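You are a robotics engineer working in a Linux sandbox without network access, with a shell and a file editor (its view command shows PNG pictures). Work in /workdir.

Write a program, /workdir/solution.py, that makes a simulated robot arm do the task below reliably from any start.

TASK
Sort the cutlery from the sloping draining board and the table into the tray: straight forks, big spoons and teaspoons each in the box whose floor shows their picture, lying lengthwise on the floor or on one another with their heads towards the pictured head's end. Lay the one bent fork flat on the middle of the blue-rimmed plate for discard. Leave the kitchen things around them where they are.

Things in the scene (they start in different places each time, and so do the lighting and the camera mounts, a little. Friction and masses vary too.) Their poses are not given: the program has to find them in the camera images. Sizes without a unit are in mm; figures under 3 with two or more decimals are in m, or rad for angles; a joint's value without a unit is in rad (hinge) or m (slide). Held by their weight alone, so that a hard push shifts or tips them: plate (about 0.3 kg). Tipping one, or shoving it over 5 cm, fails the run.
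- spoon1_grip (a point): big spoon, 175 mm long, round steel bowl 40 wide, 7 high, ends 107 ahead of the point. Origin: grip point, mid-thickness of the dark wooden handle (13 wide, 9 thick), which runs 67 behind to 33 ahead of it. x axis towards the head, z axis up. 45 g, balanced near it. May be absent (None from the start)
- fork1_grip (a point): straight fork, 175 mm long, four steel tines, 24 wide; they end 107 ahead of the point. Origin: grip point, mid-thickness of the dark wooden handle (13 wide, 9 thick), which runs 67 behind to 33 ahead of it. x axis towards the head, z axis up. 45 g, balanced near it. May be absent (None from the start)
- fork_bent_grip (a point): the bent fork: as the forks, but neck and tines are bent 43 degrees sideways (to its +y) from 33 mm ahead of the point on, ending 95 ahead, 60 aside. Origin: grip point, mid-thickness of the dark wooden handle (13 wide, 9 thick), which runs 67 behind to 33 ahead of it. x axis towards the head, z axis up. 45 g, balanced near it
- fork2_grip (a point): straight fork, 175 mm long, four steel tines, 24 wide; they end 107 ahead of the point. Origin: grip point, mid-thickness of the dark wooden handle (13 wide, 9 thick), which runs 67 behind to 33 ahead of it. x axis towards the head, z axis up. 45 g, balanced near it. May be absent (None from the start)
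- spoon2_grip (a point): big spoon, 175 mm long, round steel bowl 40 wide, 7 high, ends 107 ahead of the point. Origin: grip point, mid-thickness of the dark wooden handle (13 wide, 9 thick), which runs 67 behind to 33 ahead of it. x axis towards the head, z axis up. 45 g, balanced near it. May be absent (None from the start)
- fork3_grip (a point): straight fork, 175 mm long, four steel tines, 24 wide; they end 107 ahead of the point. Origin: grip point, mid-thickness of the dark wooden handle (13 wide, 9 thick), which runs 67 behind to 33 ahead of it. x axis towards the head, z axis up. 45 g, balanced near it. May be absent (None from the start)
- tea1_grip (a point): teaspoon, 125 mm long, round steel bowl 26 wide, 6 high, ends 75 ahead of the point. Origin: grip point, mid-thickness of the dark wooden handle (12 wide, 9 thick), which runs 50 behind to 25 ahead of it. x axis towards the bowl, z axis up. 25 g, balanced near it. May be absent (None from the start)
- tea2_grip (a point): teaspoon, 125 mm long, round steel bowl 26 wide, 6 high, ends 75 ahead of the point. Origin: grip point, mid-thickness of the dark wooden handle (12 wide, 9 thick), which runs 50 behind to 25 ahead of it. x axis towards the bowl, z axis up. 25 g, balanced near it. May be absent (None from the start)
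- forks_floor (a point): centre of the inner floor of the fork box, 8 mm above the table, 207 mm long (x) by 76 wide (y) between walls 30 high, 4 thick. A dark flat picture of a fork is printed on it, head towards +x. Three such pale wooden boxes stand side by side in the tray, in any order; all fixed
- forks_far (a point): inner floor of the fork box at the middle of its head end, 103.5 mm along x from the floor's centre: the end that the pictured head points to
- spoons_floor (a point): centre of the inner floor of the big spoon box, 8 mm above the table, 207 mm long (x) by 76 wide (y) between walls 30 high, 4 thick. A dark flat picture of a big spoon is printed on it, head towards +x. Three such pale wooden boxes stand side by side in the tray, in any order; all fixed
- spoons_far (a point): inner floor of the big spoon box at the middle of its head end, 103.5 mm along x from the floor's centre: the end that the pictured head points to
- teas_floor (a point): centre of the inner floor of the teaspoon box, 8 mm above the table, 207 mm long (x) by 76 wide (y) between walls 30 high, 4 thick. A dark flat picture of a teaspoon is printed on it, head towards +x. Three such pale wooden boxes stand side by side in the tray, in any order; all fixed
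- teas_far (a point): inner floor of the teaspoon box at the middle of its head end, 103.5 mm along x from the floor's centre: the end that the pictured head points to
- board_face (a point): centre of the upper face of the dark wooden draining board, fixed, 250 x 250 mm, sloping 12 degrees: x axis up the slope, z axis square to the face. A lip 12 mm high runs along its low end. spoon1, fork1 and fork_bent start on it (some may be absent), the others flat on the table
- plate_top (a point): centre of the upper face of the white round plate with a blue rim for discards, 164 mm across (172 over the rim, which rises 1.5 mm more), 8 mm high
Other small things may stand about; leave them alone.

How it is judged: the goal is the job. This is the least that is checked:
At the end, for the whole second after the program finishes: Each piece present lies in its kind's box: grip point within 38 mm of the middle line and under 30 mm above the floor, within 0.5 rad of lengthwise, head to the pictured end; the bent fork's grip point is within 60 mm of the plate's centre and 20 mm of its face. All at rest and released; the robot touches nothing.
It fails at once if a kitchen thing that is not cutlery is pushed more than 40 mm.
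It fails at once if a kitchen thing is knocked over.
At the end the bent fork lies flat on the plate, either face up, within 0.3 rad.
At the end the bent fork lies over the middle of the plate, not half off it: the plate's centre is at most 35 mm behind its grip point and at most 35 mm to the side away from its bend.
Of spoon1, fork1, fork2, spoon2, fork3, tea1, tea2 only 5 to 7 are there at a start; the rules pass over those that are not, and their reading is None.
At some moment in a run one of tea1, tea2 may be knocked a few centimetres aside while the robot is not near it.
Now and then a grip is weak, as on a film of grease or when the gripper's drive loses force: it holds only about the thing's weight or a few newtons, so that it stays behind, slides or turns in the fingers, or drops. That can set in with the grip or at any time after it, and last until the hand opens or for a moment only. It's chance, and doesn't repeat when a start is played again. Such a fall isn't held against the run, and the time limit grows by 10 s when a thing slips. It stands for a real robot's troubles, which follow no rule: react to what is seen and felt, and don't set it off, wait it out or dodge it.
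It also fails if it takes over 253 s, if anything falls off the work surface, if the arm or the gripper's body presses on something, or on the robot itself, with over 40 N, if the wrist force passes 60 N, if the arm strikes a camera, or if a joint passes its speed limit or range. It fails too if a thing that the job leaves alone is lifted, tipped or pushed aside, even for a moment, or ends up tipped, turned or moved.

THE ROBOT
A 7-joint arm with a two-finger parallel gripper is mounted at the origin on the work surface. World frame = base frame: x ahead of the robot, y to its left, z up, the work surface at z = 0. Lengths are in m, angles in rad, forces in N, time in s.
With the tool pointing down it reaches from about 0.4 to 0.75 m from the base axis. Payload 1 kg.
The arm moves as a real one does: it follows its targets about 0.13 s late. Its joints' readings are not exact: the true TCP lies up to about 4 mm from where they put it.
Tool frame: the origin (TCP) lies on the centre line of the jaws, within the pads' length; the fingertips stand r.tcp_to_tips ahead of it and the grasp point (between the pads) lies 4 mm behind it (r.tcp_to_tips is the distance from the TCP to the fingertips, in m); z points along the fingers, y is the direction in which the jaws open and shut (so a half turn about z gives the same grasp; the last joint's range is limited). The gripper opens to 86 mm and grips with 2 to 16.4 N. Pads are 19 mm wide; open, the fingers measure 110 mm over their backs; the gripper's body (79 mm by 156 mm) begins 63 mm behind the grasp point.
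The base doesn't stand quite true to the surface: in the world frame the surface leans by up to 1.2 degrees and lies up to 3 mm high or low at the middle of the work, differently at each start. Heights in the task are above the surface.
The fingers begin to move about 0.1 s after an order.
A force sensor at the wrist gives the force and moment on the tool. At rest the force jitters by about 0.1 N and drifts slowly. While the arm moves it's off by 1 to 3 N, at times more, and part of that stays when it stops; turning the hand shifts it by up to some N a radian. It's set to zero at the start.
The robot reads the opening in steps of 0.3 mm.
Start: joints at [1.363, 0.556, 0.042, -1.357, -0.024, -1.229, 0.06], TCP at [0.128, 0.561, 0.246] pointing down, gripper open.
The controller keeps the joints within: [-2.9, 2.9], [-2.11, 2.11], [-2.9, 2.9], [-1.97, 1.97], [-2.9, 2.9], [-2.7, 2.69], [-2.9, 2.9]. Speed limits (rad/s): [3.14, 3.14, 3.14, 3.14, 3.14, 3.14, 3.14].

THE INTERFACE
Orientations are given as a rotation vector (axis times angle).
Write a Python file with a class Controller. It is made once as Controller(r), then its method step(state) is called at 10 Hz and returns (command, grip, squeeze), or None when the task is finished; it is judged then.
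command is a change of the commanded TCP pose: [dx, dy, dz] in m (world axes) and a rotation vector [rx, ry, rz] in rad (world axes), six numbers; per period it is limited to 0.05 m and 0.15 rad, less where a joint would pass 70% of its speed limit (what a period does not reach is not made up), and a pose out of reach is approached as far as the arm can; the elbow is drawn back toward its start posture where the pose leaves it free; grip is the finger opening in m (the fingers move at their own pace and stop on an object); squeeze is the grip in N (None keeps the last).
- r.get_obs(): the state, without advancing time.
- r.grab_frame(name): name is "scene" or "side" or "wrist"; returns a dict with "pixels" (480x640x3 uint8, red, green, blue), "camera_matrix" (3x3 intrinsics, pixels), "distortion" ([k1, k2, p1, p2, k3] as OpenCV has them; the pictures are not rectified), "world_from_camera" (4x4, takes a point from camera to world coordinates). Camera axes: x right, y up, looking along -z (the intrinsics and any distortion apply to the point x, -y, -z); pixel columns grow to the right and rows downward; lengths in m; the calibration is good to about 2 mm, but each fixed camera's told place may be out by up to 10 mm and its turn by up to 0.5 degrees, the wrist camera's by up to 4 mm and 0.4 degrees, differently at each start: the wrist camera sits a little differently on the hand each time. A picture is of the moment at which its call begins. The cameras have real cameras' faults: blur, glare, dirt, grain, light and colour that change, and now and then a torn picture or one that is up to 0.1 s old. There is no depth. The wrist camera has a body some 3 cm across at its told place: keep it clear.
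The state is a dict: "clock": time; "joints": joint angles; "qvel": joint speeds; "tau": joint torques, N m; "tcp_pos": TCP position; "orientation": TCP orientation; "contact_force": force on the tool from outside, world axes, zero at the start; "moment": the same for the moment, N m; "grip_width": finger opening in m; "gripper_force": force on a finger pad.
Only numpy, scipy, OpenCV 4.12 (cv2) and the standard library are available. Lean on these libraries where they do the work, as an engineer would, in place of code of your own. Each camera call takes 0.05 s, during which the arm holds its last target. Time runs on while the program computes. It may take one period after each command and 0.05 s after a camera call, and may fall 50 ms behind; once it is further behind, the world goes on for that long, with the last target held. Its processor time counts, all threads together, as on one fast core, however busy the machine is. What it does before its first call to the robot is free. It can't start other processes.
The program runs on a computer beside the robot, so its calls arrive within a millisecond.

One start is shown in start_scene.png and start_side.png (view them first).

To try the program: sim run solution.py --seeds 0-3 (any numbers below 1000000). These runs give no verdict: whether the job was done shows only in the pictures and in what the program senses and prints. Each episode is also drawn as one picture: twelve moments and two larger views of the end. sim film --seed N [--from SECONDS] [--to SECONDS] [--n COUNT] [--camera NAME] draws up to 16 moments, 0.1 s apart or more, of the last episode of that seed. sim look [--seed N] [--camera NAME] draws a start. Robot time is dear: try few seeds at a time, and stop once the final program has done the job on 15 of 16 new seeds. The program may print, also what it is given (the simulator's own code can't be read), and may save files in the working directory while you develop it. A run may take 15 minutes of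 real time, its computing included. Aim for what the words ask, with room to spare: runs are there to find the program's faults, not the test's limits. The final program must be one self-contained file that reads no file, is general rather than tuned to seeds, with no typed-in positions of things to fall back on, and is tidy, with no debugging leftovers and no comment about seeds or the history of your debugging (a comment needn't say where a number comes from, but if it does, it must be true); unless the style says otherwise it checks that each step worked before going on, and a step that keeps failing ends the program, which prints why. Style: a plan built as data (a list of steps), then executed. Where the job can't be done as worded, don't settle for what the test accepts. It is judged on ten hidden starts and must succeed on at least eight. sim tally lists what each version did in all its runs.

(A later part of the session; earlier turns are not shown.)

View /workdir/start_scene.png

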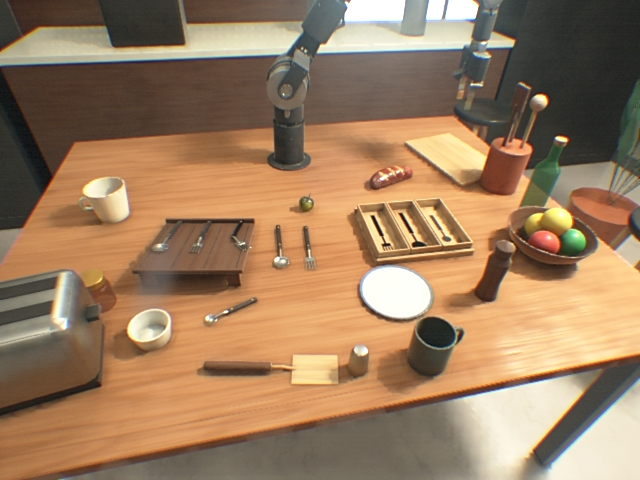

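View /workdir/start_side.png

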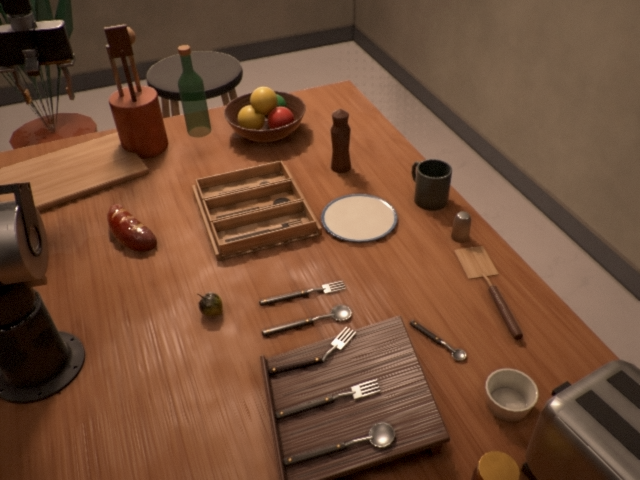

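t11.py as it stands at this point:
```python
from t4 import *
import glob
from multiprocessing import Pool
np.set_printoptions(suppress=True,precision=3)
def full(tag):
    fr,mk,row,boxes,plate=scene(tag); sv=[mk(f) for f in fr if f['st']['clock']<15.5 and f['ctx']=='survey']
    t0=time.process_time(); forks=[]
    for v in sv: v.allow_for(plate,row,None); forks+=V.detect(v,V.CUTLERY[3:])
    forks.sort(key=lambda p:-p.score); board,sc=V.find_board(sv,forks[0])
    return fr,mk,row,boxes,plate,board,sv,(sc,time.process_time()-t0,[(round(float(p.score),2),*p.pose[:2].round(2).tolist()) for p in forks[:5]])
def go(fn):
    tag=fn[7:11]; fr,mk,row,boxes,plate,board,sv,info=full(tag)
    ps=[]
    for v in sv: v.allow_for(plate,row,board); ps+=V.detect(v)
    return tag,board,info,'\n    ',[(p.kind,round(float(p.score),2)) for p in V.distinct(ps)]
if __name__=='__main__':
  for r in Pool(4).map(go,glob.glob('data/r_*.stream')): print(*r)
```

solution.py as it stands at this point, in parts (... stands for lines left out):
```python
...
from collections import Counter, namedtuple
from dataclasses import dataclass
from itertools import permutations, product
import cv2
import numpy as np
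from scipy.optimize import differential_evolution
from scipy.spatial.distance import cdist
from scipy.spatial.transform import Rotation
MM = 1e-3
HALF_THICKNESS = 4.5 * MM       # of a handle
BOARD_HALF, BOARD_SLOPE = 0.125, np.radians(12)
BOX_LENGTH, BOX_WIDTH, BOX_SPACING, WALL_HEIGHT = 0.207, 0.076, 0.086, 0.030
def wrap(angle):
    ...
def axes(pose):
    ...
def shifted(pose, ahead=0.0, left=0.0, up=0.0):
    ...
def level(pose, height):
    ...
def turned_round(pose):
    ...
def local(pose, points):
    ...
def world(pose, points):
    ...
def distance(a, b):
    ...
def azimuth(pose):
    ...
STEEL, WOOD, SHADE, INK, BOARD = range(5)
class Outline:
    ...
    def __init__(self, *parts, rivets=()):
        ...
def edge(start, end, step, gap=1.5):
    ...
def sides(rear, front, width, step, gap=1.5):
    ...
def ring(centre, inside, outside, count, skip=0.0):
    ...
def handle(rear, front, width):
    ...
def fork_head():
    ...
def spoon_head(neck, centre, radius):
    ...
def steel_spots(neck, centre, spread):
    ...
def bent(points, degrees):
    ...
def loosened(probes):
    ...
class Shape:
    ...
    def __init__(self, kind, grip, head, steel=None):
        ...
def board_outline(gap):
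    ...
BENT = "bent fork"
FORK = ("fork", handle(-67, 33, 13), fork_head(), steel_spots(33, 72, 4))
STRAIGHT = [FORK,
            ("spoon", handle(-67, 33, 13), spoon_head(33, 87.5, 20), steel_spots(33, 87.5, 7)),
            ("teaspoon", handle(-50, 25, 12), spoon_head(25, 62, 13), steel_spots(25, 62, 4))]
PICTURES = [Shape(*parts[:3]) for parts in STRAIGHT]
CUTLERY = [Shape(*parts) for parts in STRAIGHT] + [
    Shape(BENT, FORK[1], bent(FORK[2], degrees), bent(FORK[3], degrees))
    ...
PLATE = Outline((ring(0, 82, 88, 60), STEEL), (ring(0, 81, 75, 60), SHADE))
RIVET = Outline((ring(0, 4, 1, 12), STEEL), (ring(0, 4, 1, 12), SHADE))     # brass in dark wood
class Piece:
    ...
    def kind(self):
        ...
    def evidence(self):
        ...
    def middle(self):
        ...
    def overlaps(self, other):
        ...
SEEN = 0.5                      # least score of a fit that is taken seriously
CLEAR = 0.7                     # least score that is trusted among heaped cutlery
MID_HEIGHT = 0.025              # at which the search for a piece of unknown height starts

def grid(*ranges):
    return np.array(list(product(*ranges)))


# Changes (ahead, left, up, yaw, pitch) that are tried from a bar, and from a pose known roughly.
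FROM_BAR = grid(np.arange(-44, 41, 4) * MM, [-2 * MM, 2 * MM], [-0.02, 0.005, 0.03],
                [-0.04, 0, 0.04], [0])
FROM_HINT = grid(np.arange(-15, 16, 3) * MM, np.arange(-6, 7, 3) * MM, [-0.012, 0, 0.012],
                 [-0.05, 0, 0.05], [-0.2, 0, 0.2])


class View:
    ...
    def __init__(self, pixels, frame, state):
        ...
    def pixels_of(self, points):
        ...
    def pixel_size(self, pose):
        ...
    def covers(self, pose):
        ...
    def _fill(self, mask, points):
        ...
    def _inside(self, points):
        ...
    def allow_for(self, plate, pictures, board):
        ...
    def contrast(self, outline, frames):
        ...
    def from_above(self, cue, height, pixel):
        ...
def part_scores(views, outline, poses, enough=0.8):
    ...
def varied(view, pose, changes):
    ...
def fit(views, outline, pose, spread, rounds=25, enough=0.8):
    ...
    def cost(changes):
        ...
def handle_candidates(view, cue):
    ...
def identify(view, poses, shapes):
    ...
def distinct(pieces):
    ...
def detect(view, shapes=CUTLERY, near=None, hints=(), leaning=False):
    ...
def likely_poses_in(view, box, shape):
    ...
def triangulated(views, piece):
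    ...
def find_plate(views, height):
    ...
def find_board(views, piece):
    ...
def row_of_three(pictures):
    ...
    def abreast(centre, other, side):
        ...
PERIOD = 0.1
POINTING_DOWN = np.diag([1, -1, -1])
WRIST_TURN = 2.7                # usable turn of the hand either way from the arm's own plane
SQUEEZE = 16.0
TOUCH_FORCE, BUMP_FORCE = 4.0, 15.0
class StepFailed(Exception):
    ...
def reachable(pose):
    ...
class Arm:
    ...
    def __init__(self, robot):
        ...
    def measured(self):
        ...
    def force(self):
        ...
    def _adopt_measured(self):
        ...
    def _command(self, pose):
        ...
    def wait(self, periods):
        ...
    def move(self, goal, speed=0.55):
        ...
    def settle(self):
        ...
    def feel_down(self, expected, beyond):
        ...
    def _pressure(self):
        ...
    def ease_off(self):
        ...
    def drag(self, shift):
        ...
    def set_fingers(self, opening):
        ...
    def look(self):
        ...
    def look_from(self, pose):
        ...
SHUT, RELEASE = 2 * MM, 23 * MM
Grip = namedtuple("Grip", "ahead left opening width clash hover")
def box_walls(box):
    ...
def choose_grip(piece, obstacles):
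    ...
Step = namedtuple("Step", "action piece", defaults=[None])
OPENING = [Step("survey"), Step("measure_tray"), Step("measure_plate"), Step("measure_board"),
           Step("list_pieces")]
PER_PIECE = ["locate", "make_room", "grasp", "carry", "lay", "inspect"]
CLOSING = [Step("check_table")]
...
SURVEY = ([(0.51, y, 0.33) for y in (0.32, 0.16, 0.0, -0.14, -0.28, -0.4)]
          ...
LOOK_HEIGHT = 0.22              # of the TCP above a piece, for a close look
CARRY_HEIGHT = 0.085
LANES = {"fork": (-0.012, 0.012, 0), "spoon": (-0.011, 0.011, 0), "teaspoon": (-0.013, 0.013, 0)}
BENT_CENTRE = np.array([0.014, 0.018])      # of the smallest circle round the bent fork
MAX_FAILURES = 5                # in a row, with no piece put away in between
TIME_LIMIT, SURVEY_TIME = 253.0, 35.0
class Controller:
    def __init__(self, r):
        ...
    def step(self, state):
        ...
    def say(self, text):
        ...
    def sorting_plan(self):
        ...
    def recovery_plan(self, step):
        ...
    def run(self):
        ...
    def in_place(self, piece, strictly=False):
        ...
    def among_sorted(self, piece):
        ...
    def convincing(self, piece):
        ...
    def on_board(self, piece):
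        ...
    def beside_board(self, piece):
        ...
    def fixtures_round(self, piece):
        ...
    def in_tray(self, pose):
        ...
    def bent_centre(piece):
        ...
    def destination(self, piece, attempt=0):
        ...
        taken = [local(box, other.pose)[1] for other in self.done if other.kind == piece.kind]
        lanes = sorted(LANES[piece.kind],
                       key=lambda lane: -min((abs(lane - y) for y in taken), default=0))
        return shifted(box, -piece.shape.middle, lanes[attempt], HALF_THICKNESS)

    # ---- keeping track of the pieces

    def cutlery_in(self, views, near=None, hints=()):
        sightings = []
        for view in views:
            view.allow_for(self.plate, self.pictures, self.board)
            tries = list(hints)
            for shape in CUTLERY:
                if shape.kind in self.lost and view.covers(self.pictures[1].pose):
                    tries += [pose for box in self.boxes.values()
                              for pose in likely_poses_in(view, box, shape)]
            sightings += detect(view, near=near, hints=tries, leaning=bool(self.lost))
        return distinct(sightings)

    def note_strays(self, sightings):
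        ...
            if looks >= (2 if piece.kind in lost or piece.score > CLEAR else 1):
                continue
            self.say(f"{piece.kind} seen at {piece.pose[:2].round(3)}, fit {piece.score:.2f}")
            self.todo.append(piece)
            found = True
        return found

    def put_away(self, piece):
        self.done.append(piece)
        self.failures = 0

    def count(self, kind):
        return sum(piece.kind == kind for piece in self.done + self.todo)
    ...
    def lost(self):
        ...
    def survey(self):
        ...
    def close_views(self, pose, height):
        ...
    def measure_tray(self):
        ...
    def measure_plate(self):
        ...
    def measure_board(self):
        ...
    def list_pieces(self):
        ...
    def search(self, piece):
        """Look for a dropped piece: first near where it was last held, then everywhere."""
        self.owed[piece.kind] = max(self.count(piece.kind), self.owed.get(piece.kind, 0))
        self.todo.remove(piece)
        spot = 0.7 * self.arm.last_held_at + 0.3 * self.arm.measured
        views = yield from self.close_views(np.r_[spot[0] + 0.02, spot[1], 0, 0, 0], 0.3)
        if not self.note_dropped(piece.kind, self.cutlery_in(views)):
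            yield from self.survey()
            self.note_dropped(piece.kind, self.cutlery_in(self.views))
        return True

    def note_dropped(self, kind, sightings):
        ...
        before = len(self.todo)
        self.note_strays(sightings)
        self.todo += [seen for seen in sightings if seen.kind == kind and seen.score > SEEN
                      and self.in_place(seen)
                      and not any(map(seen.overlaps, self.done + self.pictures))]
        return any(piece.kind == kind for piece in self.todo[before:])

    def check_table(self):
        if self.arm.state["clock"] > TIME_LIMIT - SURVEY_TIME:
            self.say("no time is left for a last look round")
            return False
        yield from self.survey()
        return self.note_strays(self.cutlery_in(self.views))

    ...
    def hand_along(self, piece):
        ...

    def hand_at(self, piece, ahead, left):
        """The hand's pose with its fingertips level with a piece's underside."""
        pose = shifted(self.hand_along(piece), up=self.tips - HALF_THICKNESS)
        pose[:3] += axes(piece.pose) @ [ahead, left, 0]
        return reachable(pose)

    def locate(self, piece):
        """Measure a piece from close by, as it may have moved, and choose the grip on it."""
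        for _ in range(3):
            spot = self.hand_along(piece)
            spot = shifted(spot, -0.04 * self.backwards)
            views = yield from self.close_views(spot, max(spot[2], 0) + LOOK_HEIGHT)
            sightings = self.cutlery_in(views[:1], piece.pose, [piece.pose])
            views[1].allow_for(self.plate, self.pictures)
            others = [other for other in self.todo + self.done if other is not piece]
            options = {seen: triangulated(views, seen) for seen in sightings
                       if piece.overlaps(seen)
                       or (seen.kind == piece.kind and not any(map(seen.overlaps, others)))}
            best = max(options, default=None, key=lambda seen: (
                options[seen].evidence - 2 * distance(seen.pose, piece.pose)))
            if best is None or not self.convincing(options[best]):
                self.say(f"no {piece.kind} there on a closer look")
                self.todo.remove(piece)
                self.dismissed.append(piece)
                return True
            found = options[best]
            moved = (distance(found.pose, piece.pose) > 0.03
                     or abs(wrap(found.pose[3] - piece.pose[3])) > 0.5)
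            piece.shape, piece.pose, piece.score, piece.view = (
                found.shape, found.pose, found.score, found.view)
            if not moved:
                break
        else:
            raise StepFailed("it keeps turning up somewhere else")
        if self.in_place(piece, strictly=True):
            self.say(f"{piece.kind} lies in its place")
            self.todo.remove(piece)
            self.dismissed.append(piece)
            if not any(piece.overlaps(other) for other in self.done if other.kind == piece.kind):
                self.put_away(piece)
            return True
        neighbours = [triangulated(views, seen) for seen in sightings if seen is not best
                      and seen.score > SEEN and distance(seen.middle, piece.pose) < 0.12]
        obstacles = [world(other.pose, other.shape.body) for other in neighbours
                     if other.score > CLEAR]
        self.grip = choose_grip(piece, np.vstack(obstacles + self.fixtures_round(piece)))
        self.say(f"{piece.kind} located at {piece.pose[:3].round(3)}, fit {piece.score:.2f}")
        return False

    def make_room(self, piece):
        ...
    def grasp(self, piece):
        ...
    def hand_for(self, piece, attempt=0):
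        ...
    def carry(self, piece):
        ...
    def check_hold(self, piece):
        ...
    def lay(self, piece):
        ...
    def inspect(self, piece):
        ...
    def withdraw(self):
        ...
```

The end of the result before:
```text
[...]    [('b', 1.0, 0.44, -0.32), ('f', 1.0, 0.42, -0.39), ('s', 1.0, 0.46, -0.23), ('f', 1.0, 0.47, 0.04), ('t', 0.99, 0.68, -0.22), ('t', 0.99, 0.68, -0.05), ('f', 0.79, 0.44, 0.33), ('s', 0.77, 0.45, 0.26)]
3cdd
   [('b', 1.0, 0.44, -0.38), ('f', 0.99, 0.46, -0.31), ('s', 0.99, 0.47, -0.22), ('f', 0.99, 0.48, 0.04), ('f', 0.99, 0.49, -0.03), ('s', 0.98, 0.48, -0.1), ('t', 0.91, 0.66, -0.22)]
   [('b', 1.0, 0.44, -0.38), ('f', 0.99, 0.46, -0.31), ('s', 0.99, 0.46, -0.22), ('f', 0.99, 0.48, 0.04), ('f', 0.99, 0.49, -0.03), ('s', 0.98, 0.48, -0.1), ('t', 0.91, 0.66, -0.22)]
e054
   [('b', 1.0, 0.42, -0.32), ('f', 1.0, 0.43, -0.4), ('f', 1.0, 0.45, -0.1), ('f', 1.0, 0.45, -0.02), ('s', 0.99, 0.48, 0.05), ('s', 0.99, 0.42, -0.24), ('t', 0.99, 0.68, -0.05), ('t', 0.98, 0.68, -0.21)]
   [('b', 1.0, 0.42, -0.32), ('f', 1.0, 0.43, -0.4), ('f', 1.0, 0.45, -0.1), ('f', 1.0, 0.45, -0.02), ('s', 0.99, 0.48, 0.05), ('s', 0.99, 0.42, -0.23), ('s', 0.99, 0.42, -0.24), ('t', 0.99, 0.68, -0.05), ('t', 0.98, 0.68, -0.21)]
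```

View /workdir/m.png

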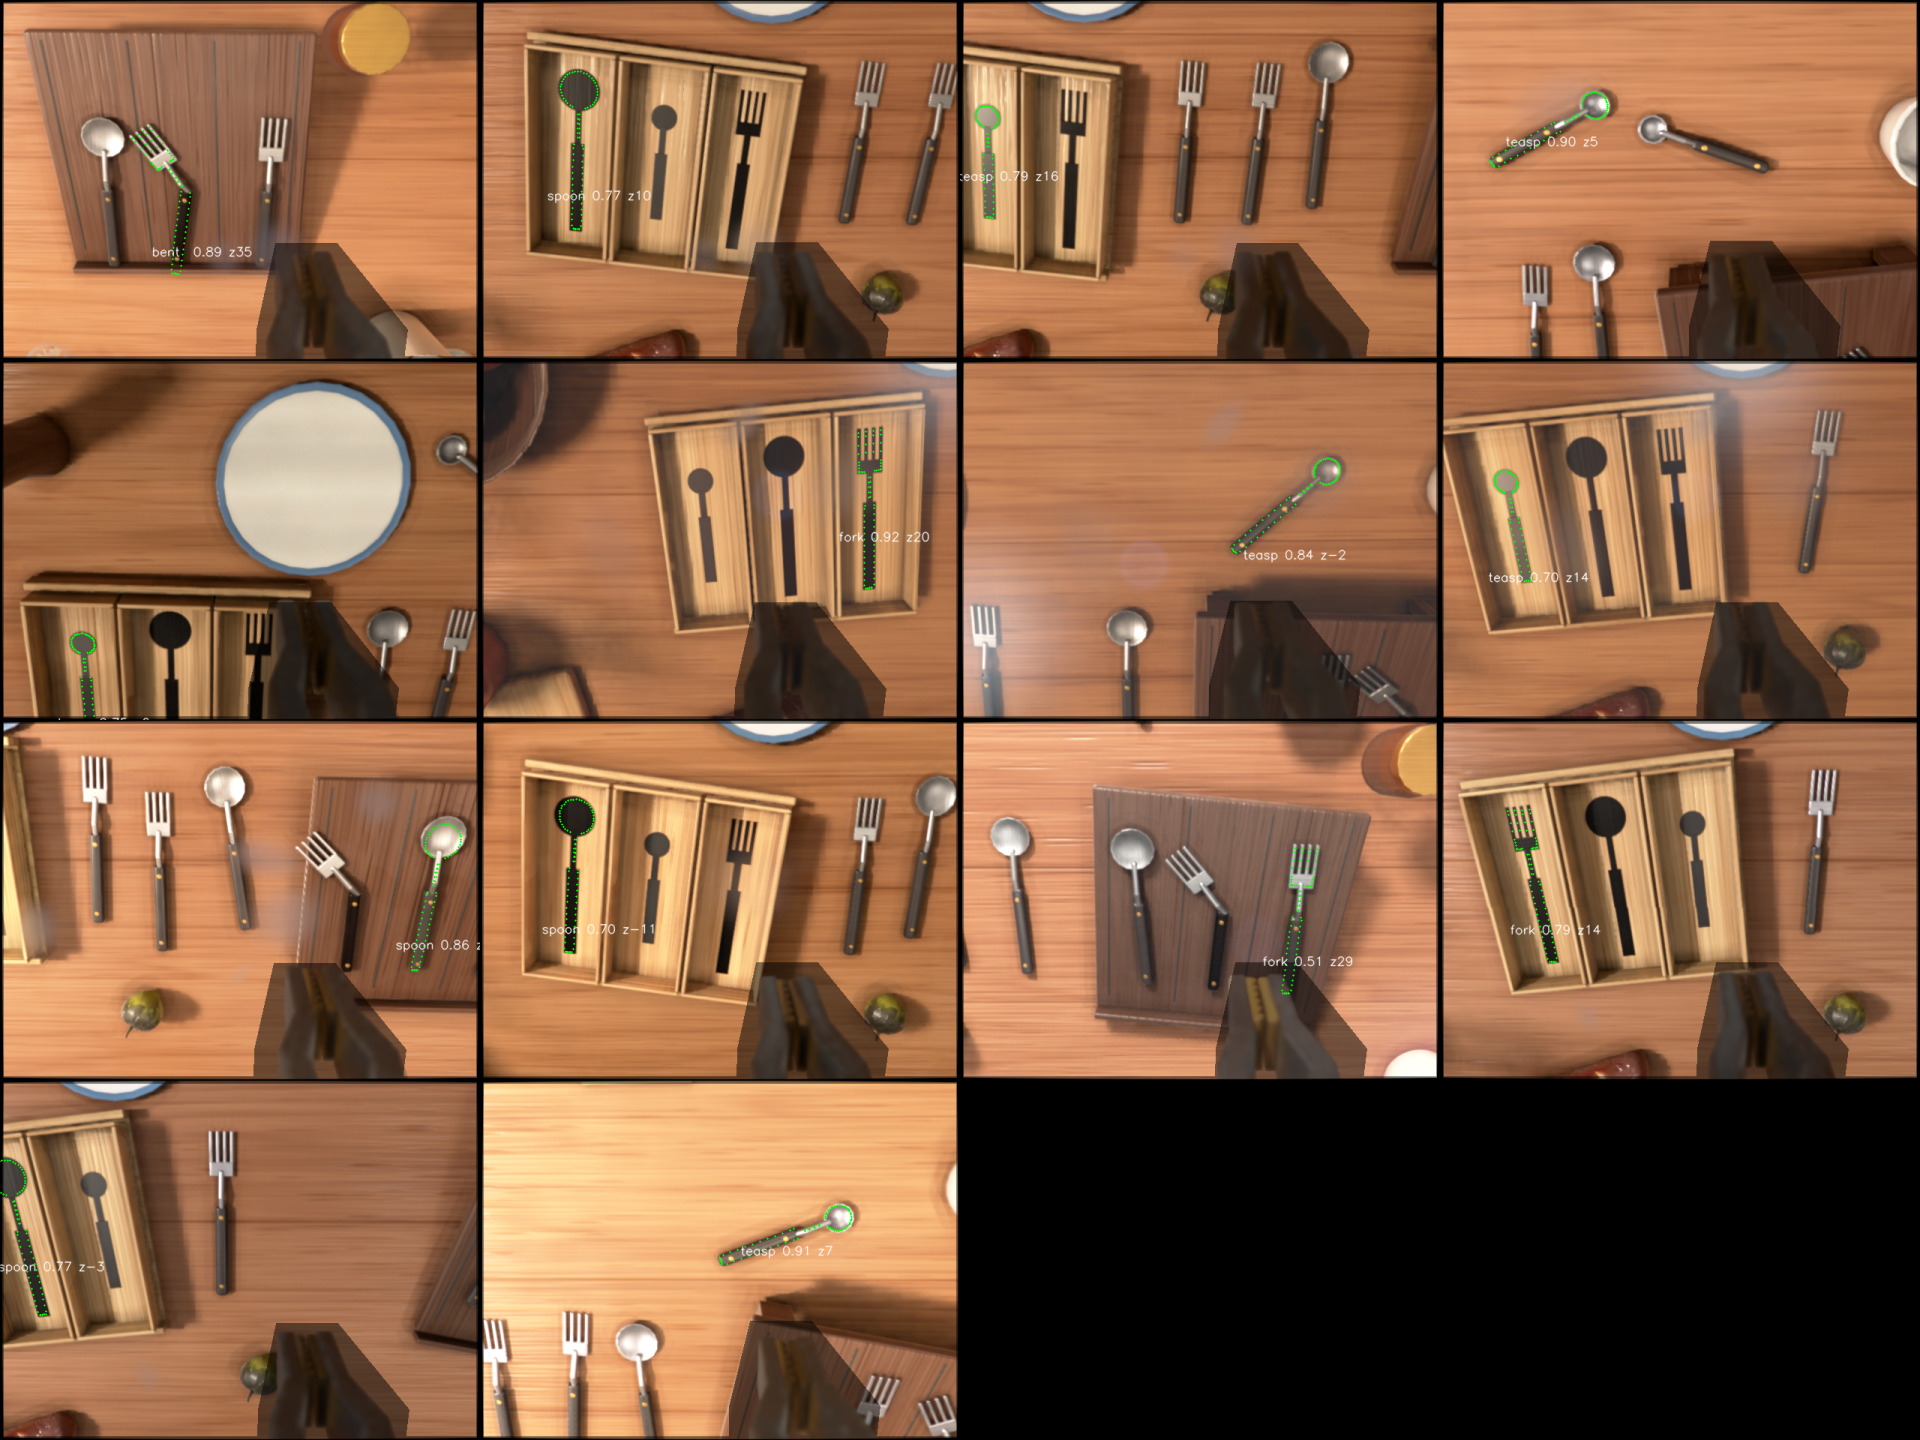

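```bash
cd /workdir && cat > t13.py <<'E'
from t11 import *
def go(tag):
    fr,mk,row,boxes,plate,board,sv,info=full(tag); out=[]
    for i in range(len(fr)-1):
        f,g=fr[i],fr[i+1]
        if f['ctx']==g['ctx']=='locate' and g['st']['clock']-f['st']['clock']<2 and g['st']['tcp_pos'][1]<-.17 and g['st']['tcp_pos'][0]<.56:
            vs=[mk(g),mk(f)]; r=[]
            for b in (board+[5,0,0,0,0],board):
                for v in vs: v.allow_for(plate,row,b)
                ps=V.detect(vs[0])
                if not ps: r.append(None); continue
                p=min(ps,key=lambda p:V.distance(p.pose,g['st']['tcp_pos']-[.02,0,0])); r.append(V.triangulated(vs,p))
            if all(r):
                out.append('  %s %s %.2f->%.2f d=%s up %.1f %.1f pitch %.2f %.2f parts %s'%(r[0].kind,r[1].kind,r[0].score,r[1].score,(V.local(r[0].pose,r[1].pose)*1e3).round(1),*(V.local(board,x.pose)[2]*1e3 for x in r),r[0].pose[4],r[1].pose[4],V.part_scores(vs,r[1].shape.outline,r[1].pose)[0].round(2)))
    return tag,out
for tag,out in Pool(4).map(go,[f[7:11] for f in glob.glob('data/r_*.stream')]):
    print(tag); print('\n'.join(out))
E
python3 t13.py; python3 - <<'E'
from t11 import *
fr,mk,row,boxes,plate,board,sv,info=full('3d9f'); ims=[]
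for i in (3,4,5):
    v=sv[i]; v.allow_for(plate,row,board); ps=V.detect(v); ims.append(draw(fr[i],v,ps,V.handle_candidates(v,V.WOOD)))
    print([(p.kind,V.part_scores([v],p.shape.outline,p.pose)[0].round(2)) for p in ps])
for i in (3,4,5):
    c=np.nan_to_num(sv[i].cues[...,V.WOOD]); m=np.median(c); ims.append(cv2.cvtColor(np.uint8(np.clip(160+(c-m)*25,0,255)),cv2.COLOR_GRAY2BGR))
cv2.imwrite('m.png',mont(ims))
E
```

View /workdir/m.png

```text
17d2
  spoon spoon 0.99->0.99 d=[-0.3 -0.1 -1.3] up 7.2 5.9 pitch 0.20 0.19 parts [1.25 1.19 0.99]
  bent fork bent fork 1.00->1.00 d=[0.6 0.2 0.2] up 7.1 7.3 pitch 0.23 0.22 parts [1.33 1.2  1.  ]
  fork fork 1.00->1.00 d=[0.9 0.2 0.8] up 6.9 7.7 pitch 0.22 0.22 parts [1.28 1.19 1.  ]
7f4a
  bent fork bent fork 1.00->1.00 d=[1.6 0.3 2. ] up 3.6 5.6 pitch 0.23 0.23 parts [1.36 1.2  1.  ]
  fork fork 1.00->1.00 d=[1.2 0.5 1.7] up 5.7 7.5 pitch 0.23 0.24 parts [1.38 1.2  1.  ]
  spoon spoon 0.99->0.99 d=[ 0.2  0.2 -0.5] up 8.9 8.3 pitch 0.24 0.22 parts [1.37 1.2  0.99]
9692
  spoon spoon 0.98->0.98 d=[-0.  -0.1 -0.9] up 7.8 6.9 pitch 0.19 0.17 parts [1.32 1.2  0.98]
  fork fork 1.00->1.00 d=[0.8 0.2 0.8] up 6.2 7.0 pitch 0.20 0.19 parts [1.31 1.19 1.  ]
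  bent fork bent fork 1.00->1.00 d=[0.8 0.4 0.9] up 4.6 5.4 pitch 0.20 0.19 parts [1.34 1.2  1.  ]
  bent fork bent fork 1.00->1.00 d=[-0.6  0.4 -1.8] up 5.1 3.3 pitch 0.19 0.18 parts [1.33 1.19 1.  ]
  bent fork bent fork 1.00->1.00 d=[1.  0.3 0.8] up 3.5 4.3 pitch 0.19 0.18 parts [1.34 1.2  1.  ]
  bent fork bent fork 1.00->1.00 d=[0.9 0.4 0.9] up 3.6 4.5 pitch 0.18 0.17 parts [1.33 1.2  1.  ]
  bent fork bent fork 1.00->1.00 d=[1.3 0.7 2.5] up 4.4 6.8 pitch 0.19 0.20 parts [1.31 1.2  1.  ]
7fc3
  fork fork 1.00->1.00 d=[ 0.3 -0.3 -0.7] up 9.6 8.9 pitch 0.21 0.18 parts [1.33 1.19 1.  ]
  bent fork bent fork 1.00->1.00 d=[0.7 0.3 0.7] up 8.9 9.6 pitch 0.19 0.19 parts [1.37 1.2  1.  ]
be7e
  spoon spoon 0.70->0.93 d=[-0.5  0.1 -0.5] up 9.3 8.8 pitch 0.20 0.20 parts [1.15 1.15 0.93]
  spoon spoon 0.46->0.95 d=[-0.7  0.2 -0.2] up 10.2 10.0 pitch 0.20 0.21 parts [1.12 0.98 0.95]
  bent fork fork 0.56->0.97 d=[ 2.8 81.1  4.2] up -0.3 4.7 pitch 0.17 0.20 parts [0.97 1.   0.99]
  fork fork 0.15->0.96 d=[ -4.4  -1.7 -19.2] up 25.7 6.0 pitch 0.47 0.20 parts [0.99 0.96 0.99]
  bent fork bent fork 0.63->1.00 d=[-2.  -0.2 -0.7] up 5.6 4.9 pitch 0.17 0.21 parts [1.31 1.14 1.  ]
  spoon spoon 0.70->0.95 d=[-0.5 -0.2 -1.1] up 9.0 7.9 pitch 0.21 0.20 parts [1.17 1.16 0.95]
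ce39
  bent fork bent fork 1.00->1.00 d=[1.1 0.4 1.6] up 6.8 8.4 pitch 0.23 0.22 parts [1.25 1.18 1.  ]
  spoon spoon 1.00->0.99 d=[ 0.2  0.2 -0. ] up 9.2 9.2 pitch 0.22 0.21 parts [1.18 1.18 0.99]
  fork fork 1.00->1.00 d=[0.3 0.1 0.3] up 7.8 8.1 pitch 0.23 0.22 parts [1.17 1.17 1.  ]
e72c
  bent fork bent fork 1.00->1.00 d=[ 0.3  0.2 -0.1] up 6.0 5.9 pitch 0.20 0.19 parts [1.23 1.2  1.  ]
  fork spoon 1.00->-0.14 d=[ 1.5  0.3 -0.1] up 7.6 7.5 pitch 0.20 0.16 parts [ 1.13  0.55 -0.14]
  spoon spoon 1.00->0.99 d=[ 0.1 -0.  -0.5] up 9.3 8.8 pitch 0.18 0.17 parts [1.13 1.18 0.99]
14df
  fork fork 1.00->1.00 d=[1.  0.2 1. ] up 6.3 7.2 pitch 0.22 0.22 parts [1.32 1.2  1.  ]
  bent fork bent fork 1.00->1.00 d=[1.2 0.3 1.3] up 6.6 7.9 pitch 0.22 0.21 parts [1.37 1.2  1.  ]
  bent fork bent fork 1.00->1.00 d=[0.7 0.4 1.1] up 5.8 7.0 pitch 0.21 0.22 parts [1.37 1.2  1.  ]
  spoon spoon 0.99->0.99 d=[ 0.2 -0.1 -0.7] up 8.8 8.1 pitch 0.21 0.20 parts [1.31 1.2  0.99]
c682
  bent fork bent fork 1.00->1.00 d=[1.1 0.4 1.4] up 5.6 7.0 pitch 0.19 0.19 parts [1.37 1.2  1.  ]
  fork fork 1.00->1.00 d=[0.8 0.3 1. ] up 8.5 9.4 pitch 0.20 0.20 parts [1.33 1.2  1.  ]
ce87
  fork fork 1.00->1.00 d=[0.8 0.3 1. ] up 9.4 10.4 pitch 0.21 0.21 parts [1.38 1.2  1.  ]
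  bent fork bent fork 1.00->1.00 d=[0.2 0.4 0.5] up 9.1 9.6 pitch 0.21 0.20 parts [1.38 1.2  1.  ]
3d9f
  spoon spoon 0.98->0.97 d=[ 0.2 -0.2 -1. ] up 8.8 7.9 pitch 0.19 0.17 parts [1.23 1.19 0.97]
  bent fork bent fork 0.98->1.00 d=[-1.4 -0.4 -0.9] up 8.9 8.1 pitch 0.17 0.19 parts [1.35 1.19 1.  ]
  fork fork 0.57->0.62 d=[ -6.   -3.6 -10.8] up 12.8 2.0 pitch 0.19 0.14 parts [0.66 0.7  0.62]
  fork fork 1.00->1.00 d=[0.9 0.1 0.8] up 8.8 9.7 pitch 0.20 0.20 parts [1.14 1.19 1.  ]
17ad
  spoon spoon 1.00->1.00 d=[-0.3 -0.1 -0.5] up 7.5 6.9 pitch 0.23 0.23 parts [1.3 1.2 1. ]
  bent fork bent fork 1.00->1.00 d=[0.6 0.3 0.4] up 4.1 4.5 pitch 0.22 0.21 parts [1.35 1.2  1.  ]
  fork fork 1.00->1.00 d=[0.8 0.3 0.9] up 5.8 6.7 pitch 0.23 0.22 parts [1.31 1.2  1.  ]
3cdd
  spoon spoon 0.99->0.99 d=[-0.4 -0.1 -0.8] up 21.0 20.2 pitch 0.22 0.21 parts [1.35 1.2  0.99]
  fork fork 0.99->0.99 d=[0.5 0.2 0.7] up 20.3 21.0 pitch 0.21 0.22 parts [1.33 1.19 0.99]
  bent fork bent fork 1.00->1.00 d=[0.4 0.3 1. ] up 21.3 22.3 pitch 0.22 0.22 parts [1.37 1.2  1.  ]
e054
  spoon spoon 0.99->0.98 d=[ 0.   0.  -0.7] up 9.4 8.6 pitch 0.24 0.22 parts [1.3  1.2  0.98]
  bent fork bent fork 1.00->1.00 d=[0.4 0.3 0.3] up 6.8 7.0 pitch 0.23 0.22 parts [1.36 1.2  1.  ]
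  bent fork bent fork 1.00->1.00 d=[0.2 0.3 0.1] up 7.2 7.3 pitch 0.22 0.22 parts [1.35 1.2  1.  ]
  bent fork bent fork 1.00->1.00 d=[0.2 0.3 0.1] up 6.9 7.0 pitch 0.22 0.22 parts [1.35 1.2  1.  ]
  bent fork bent fork 1.00->1.00 d=[0.4 0.4 0.5] up 6.8 7.3 pitch 0.22 0.22 parts [1.35 1.2  1.  ]
  bent fork bent fork 1.00->1.00 d=[0.6 0.4 0.6] up 6.7 7.3 pitch 0.23 0.22 parts [1.35 1.2  1.  ]
  fork fork 1.00->1.00 d=[0.9 0.2 0.7] up 8.1 8.8 pitch 0.22 0.22 parts [1.29 1.2  1.  ]
[('bent fork', array([1.36, 1.18, 1.  ], dtype=float32)), ('spoon', array([1.39, 1.19, 0.98], dtype=float32)), ('fork', array([1.39, 1.18, 0.96], dtype=float32)), ('fork', array([1.38, 1.18, 0.91], dtype=float32)), ('spoon', array([0.75, 0.99, 0.99], dtype=float32))]
[('bent fork', array([1.33, 1.13, 1.  ], dtype=float32)), ('spoon', array([1.21, 1.18, 0.99], dtype=float32)), ('spoon', array([1.38, 1.19, 0.91], dtype=float32)), ('fork', array([0.51, 0.99, 0.94], dtype=float32))]
[('teaspoon', array([1.39, 1.2 , 0.99], dtype=float32)), ('teaspoon', array([1.38, 1.2 , 0.98], dtype=float32)), ('fork', array([0.64, 0.84, 0.92], dtype=float32)), ('teaspoon', array([0.55, 0.74, 0.47], dtype=float32))]
```

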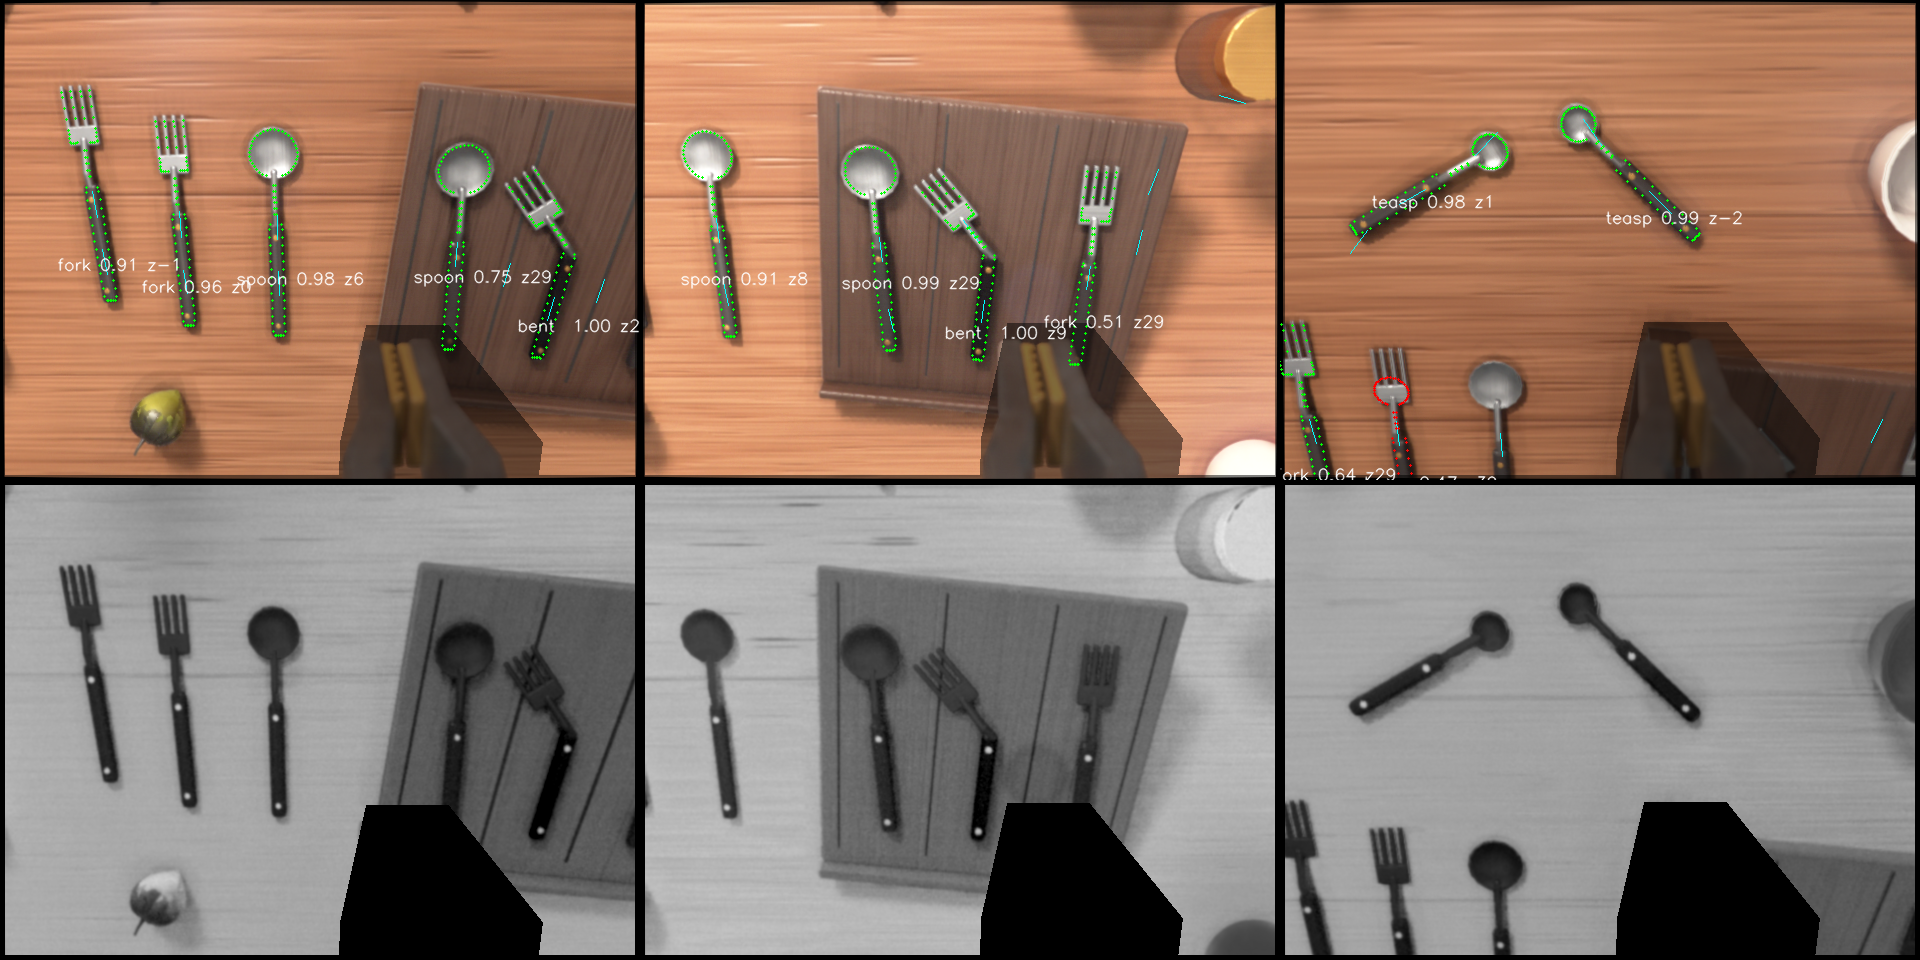

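```bash
cd /workdir && python3 - <<'E'
from t11 import *
fr,mk,row,boxes,plate,board,sv,info=full('e72c'); ims=[]; c=[]
for g in fr:
    if g['ctx']=='locate' and g['st']['tcp_pos'][1]<-.17 and g['st']['tcp_pos'][0]<.56:
        v=mk(g); v.allow_for(plate,row,board); ps=V.detect(v); ims.append(draw(g,v,ps,V.handle_candidates(v,V.WOOD)))
        print(g['st']['clock'],[(p.kind,V.part_scores([v],p.shape.outline,p.pose)[0].round(2)) for p in ps])
        x=np.nan_to_num(v.cues[...,V.STEEL]); m=np.median(x); c.append(cv2.cvtColor(np.uint8(np.clip(160+(x-m)*20,0,255)),cv2.COLOR_GRAY2BGR))
cv2.imwrite('m.png',mont(ims[1:4]+c[1:4]))
E
```

View /workdir/m.png

```text
111.2083 [('bent fork', array([1.26, 1.19, 1.  ], dtype=float32)), ('fork', array([1.19, 1.19, 1.  ], dtype=float32)), ('teaspoon', array([0.6 , 0.48, 0.93], dtype=float32))]
127.0 [('fork', array([1.2 , 1.19, 1.  ], dtype=float32))]
128.05 [('spoon', array([1.13, 1.19, 0.99], dtype=float32)), ('spoon', array([1.05, 0.55, 0.98], dtype=float32)), ('spoon', array([0.42, 0.45, 0.56], dtype=float32))]
158.2333 [('spoon', array([1.16, 1.15, 1.  ], dtype=float32))]
159.9833 [('spoon', array([1.16, 1.19, 1.  ], dtype=float32)), ('fork', array([0.62, 0.45, 0.51], dtype=float32))]
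```

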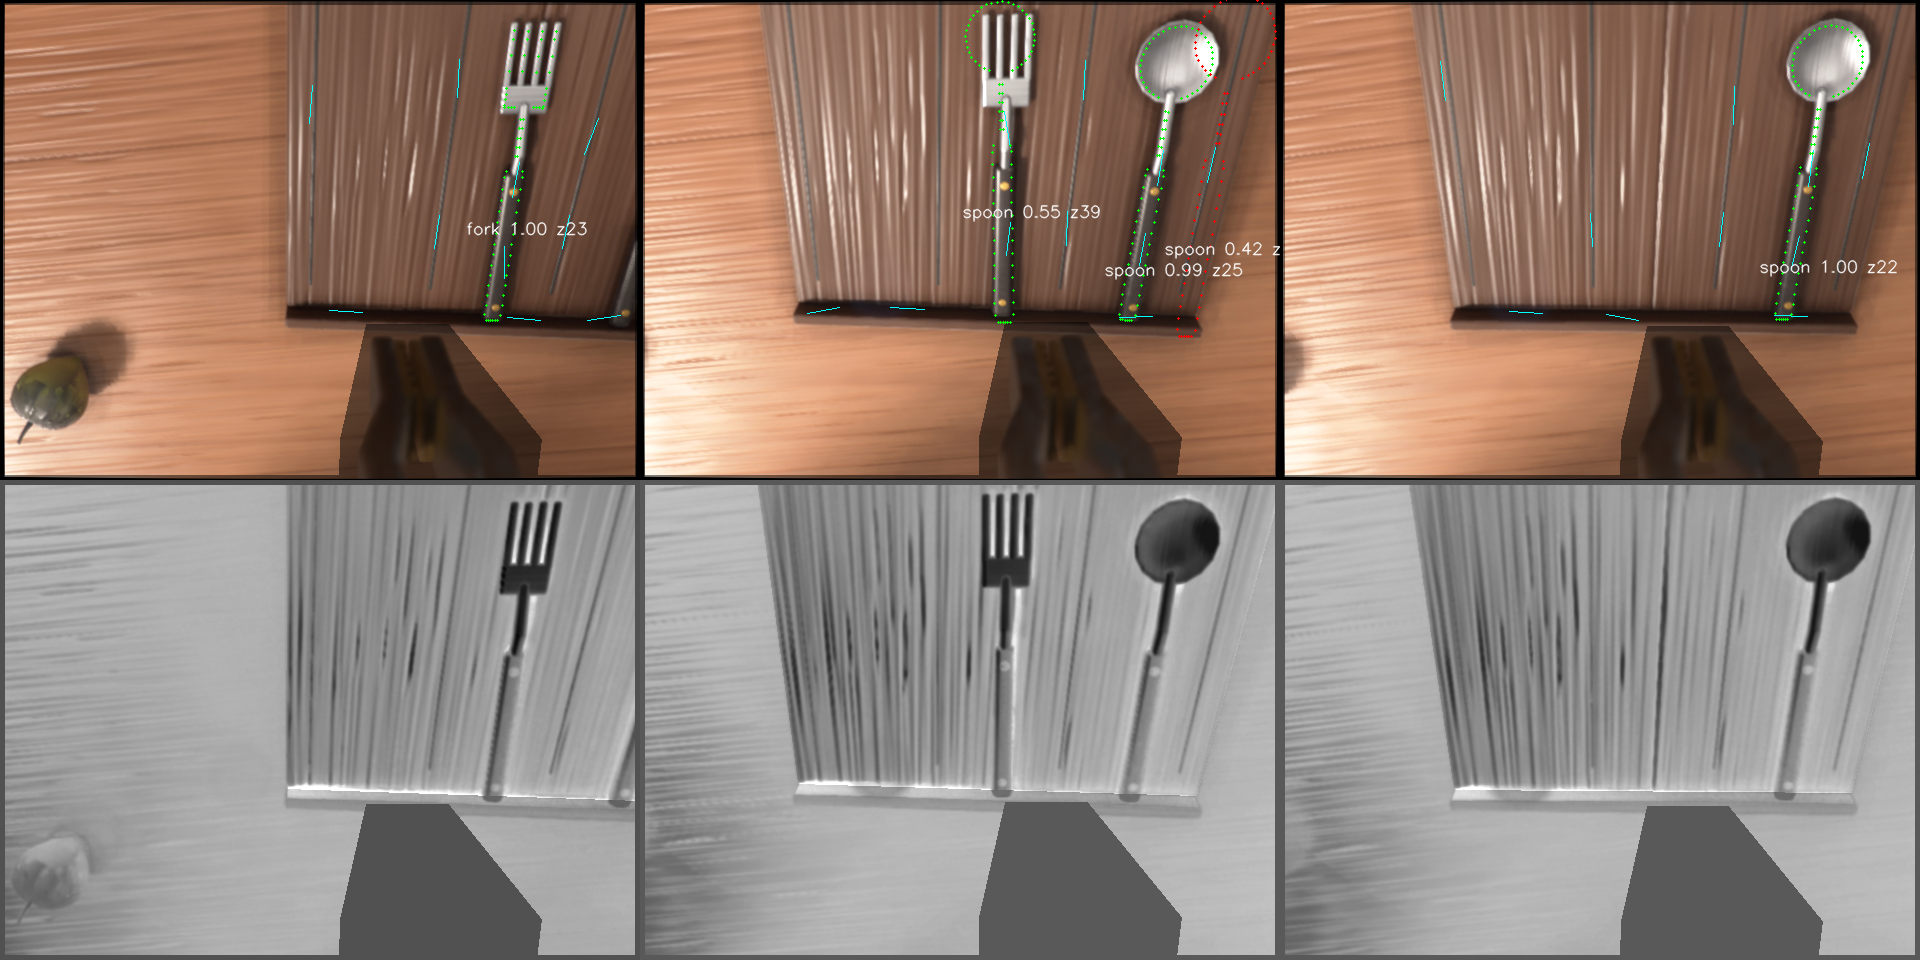

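```bash
cd /workdir && cat > e2.py <<'E'
exec(open('ed.py').read())
rep('''                [-0.04, 0, 0.04], [0])''','''                np.linspace(-0.09, 0.09, 5), [0])''')
between('''    def cutlery_in(self''','''    def put_away''','''    def seat_on_board(self, piece):
        """Correct the rough height of a sighting that has the board behind it."""
        eye, spot = local(self.board, piece.view.eye), local(self.board, piece.pose)
        spot = eye + (spot - eye) * (eye[2] - HALF_THICKNESS) / (eye[2] - spot[2])
        if abs(spot[:2]).max() < BOARD_HALF - 0.01:
            piece.pose = np.r_[shifted(self.board, *spot)[:3], piece.pose[3:]]

    def cutlery_in(self, views, near=None, hints=()):
        """Sightings in some views; the tray is searched harder while a piece is lost."""
        sightings = []
        for view in views:
            view.allow_for(self.plate, self.pictures, self.board)
            sought = [shape for shape in CUTLERY
                      if shape.kind in self.lost and view.covers(self.pictures[1].pose)]
            tries = [pose for shape, box in product(sought, self.boxes.values())
                     for pose in likely_poses_in(view, box, shape)]
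            sightings += detect(view, near=near, hints=[*hints, *tries], leaning=bool(sought))
        for piece in sightings:
            self.seat_on_board(piece)
        return distinct(sightings)

    def note_strays(self, sightings):
        """List new sightings that are out of place, or may be a lost piece that fell into place.

        Returns whether there were any.
        """
        found, lost = False, self.lost
        for piece in sightings:
            unlikely = self.among_sorted(piece) and piece.kind not in lost
            if piece.score < (CLEAR if unlikely else SEEN) or any(map(piece.overlaps, self.todo)):
                continue
            if self.in_place(piece) and (piece.kind not in lost
                                         or any(map(piece.overlaps, self.done + self.pictures))):
                continue
            looks = sum(piece.overlaps(other) and piece.score < other.score + 0.15
                        for other in self.dismissed)
            if looks >= (2 if piece.kind in lost or piece.score > CLEAR else 1):
                continue
            self.say(f"{piece.kind} seen at {piece.pose[:2].round(3)}, fit {piece.score:.2f}")
            self.todo.append(piece)
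            found = True
        return found

''')
between('''        if not self.note_dropped(piece.kind, self.cutlery_in(views)):''','''    def check_table''','''        self.note_strays(self.cutlery_in(views))
        if piece.kind in self.lost:
            yield from self.survey()
            self.note_strays(self.cutlery_in(self.views))
        return True

''')
between('''    def locate(self, piece):''','''            moved = (''','''    def recognise(self, piece, views):
        """A listed piece as two close views show it, or None; and the cutlery next to it."""
        others = [other for other in self.todo + self.done if other is not piece]
        views[1].allow_for(self.plate, self.pictures, self.board)
        for pair in (views, views[::-1]):       # glare may hide it in one of them
            sightings = self.cutlery_in(pair[:1], piece.pose, [piece.pose])
            options = {seen: triangulated(pair, seen) for seen in sightings
                       if piece.overlaps(seen)
                       or (seen.kind == piece.kind and not any(map(seen.overlaps, others)))}
            best = max(options, default=None, key=lambda seen: (
                options[seen].evidence - 2 * distance(seen.pose, piece.pose)))
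            if best and self.convincing(options[best]):
                near = [triangulated(pair, seen) for seen in sightings if seen is not best
                        and seen.score > SEEN and distance(seen.middle, best.pose) < 0.12]
                return options[best], [other for other in near if other.score > CLEAR]
        return None, []

    def locate(self, piece):
        """Measure a piece from close by, as it may have moved, and choose the grip on it."""
        for _ in range(3):
            spot = self.hand_along(piece)
            spot = shifted(spot, -0.04 * self.backwards)
            views = yield from self.close_views(spot, max(spot[2], 0) + LOOK_HEIGHT)
            found, neighbours = self.recognise(piece, views)
            if found is None:
                self.say(f"no {piece.kind} there on a closer look")
                self.todo.remove(piece)
                self.dismissed.append(piece)
                return True
''')
between('''        neighbours = [triangulated(views, seen) for seen in sightings if seen is not best''','''        self.grip = choose_grip''','''        obstacles = [world(other.pose, other.shape.body) for other in neighbours]
''')
save()
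E
python3 e2.py; awk 'length>100{print FNR": "$0}' solution.py
cat > t14.py <<'E'
from t11 import *
def ctl(plate,row,boxes,board):
    c=V.Controller.__new__(V.Controller); c.plate,c.pictures,c.boxes,c.board=plate,list(row),boxes,board
    c.todo,c.done,c.owed,c.dismissed=[],[],{},[]; c.say=lambda t:None; return c
def go(tag):
    fr,mk,row,boxes,plate,board,sv,info=full(tag); c=ctl(plate,row,boxes,board)
    t=time.process_time(); c.note_strays(c.cutlery_in(sv))
    return tag,round(time.process_time()-t,1),[(p.kind[0],round(float(p.score),2),*p.pose[:2].round(2).tolist()) for p in c.todo]
if __name__=='__main__':
  for r in Pool(4).map(go,[f[7:11] for f in glob.glob('data/r_*.stream')]): print(*r)
E
python3 t14.py
```

```text
17d2 3.9 [('b', 1.0, 0.41, -0.31), ('f', 1.0, 0.41, -0.4), ('f', 0.99, 0.46, 0.04), ('s', 0.99, 0.42, -0.24), ('f', 0.99, 0.46, -0.03), ('s', 0.98, 0.48, -0.1), ('t', 0.99, 0.68, -0.25), ('t', 0.95, 0.68, -0.06)]
7f4a 4.3 [('b', 1.0, 0.47, -0.22), ('f', 1.0, 0.46, -0.3), ('f', 1.0, 0.49, 0.04), ('f', 1.0, 0.49, -0.1), ('s', 1.0, 0.48, -0.02), ('s', 0.99, 0.45, -0.39), ('t', 0.99, 0.68, -0.06)]
9692 4.1 [('b', 1.0, 0.4, -0.38), ('f', 1.0, 0.39, -0.3), ('f', 1.0, 0.45, -0.03), ('s', 0.98, 0.48, -0.09), ('s', 0.98, 0.39, -0.22), ('t', 0.98, 0.67, -0.21), ('t', 0.91, 0.69, -0.05)]
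7fc3 4.0 [('b', 1.0, 0.42, -0.31), ('f', 1.0, 0.42, -0.24), ('f', 0.99, 0.47, -0.02), ('f', 0.99, 0.47, -0.1), ('s', 0.99, 0.47, 0.04), ('t', 0.98, 0.69, -0.05), ('t', 0.95, 0.67, -0.24)]
be7e 4.3 [('b', 1.0, 0.45, -0.37), ('f', 0.99, 0.45, -0.3), ('s', 0.96, 0.47, -0.1), ('f', 0.96, 0.47, 0.04), ('s', 0.95, 0.46, -0.22), ('t', 0.84, 0.67, -0.24)]
ce39 3.9 [('b', 1.0, 0.43, -0.23), ('f', 1.0, 0.43, -0.38), ('f', 1.0, 0.45, -0.03), ('f', 1.0, 0.48, 0.03), ('s', 1.0, 0.48, -0.11), ('s', 0.94, 0.44, -0.3), ('t', 0.96, 0.68, -0.23)]
e72c 3.9 [('b', 1.0, 0.41, -0.21), ('f', 1.0, 0.4, -0.29), ('f', 1.0, 0.47, 0.04), ('s', 1.0, 0.39, -0.37), ('f', 0.99, 0.48, -0.03), ('s', 0.99, 0.47, -0.1)]
14df 3.7 [('b', 1.0, 0.46, -0.31), ('f', 1.0, 0.47, -0.23), ('f', 1.0, 0.44, 0.04), ('f', 1.0, 0.45, -0.11), ('s', 1.0, 0.47, -0.03), ('s', 0.99, 0.45, -0.39), ('t', 0.99, 0.67, -0.05), ('t', 0.97, 0.67, -0.25)]
c682 3.9 [('b', 1.0, 0.44, -0.21), ('f', 1.0, 0.44, -0.37), ('f', 0.99, 0.48, 0.04), ('f', 0.99, 0.48, -0.11), ('s', 0.98, 0.49, -0.03), ('t', 0.98, 0.67, -0.21), ('t', 0.93, 0.69, -0.06)]
ce87 3.7 [('b', 1.0, 0.47, -0.4), ('f', 1.0, 0.46, -0.31), ('f', 1.0, 0.49, -0.1), ('s', 1.0, 0.48, 0.04), ('f', 1.0, 0.47, -0.03), ('t', 0.99, 0.68, -0.07)]
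3d9f 3.0 [('b', 1.0, 0.44, -0.31), ('f', 0.99, 0.46, -0.02), ('f', 0.99, 0.48, 0.04), ('s', 0.99, 0.45, -0.23), ('s', 0.98, 0.45, -0.1), ('t', 0.99, 0.68, -0.21), ('t', 0.98, 0.68, -0.05), ('f', 0.51, 0.43, -0.39)]
17ad 3.9 [('b', 1.0, 0.44, -0.31), ('f', 1.0, 0.43, -0.39), ('f', 1.0, 0.47, 0.04), ('s', 1.0, 0.47, -0.23), ('t', 0.99, 0.68, -0.22), ('t', 0.99, 0.68, -0.05)]
3cdd 3.9 [('b', 1.0, 0.44, -0.38), ('f', 0.99, 0.46, -0.3), ('s', 0.99, 0.47, -0.22), ('f', 0.99, 0.48, 0.04), ('f', 0.99, 0.49, -0.03), ('s', 0.98, 0.48, -0.1), ('t', 0.91, 0.66, -0.22)]
e054 4.1 [('f', 1.0, 0.43, -0.4), ('f', 1.0, 0.45, -0.1), ('f', 1.0, 0.45, -0.02), ('s', 0.99, 0.48, 0.05), ('s', 0.99, 0.42, -0.24), ('b', 0.88, 0.43, -0.31), ('t', 0.99, 0.68, -0.05), ('t', 0.98, 0.68, -0.21)]
```

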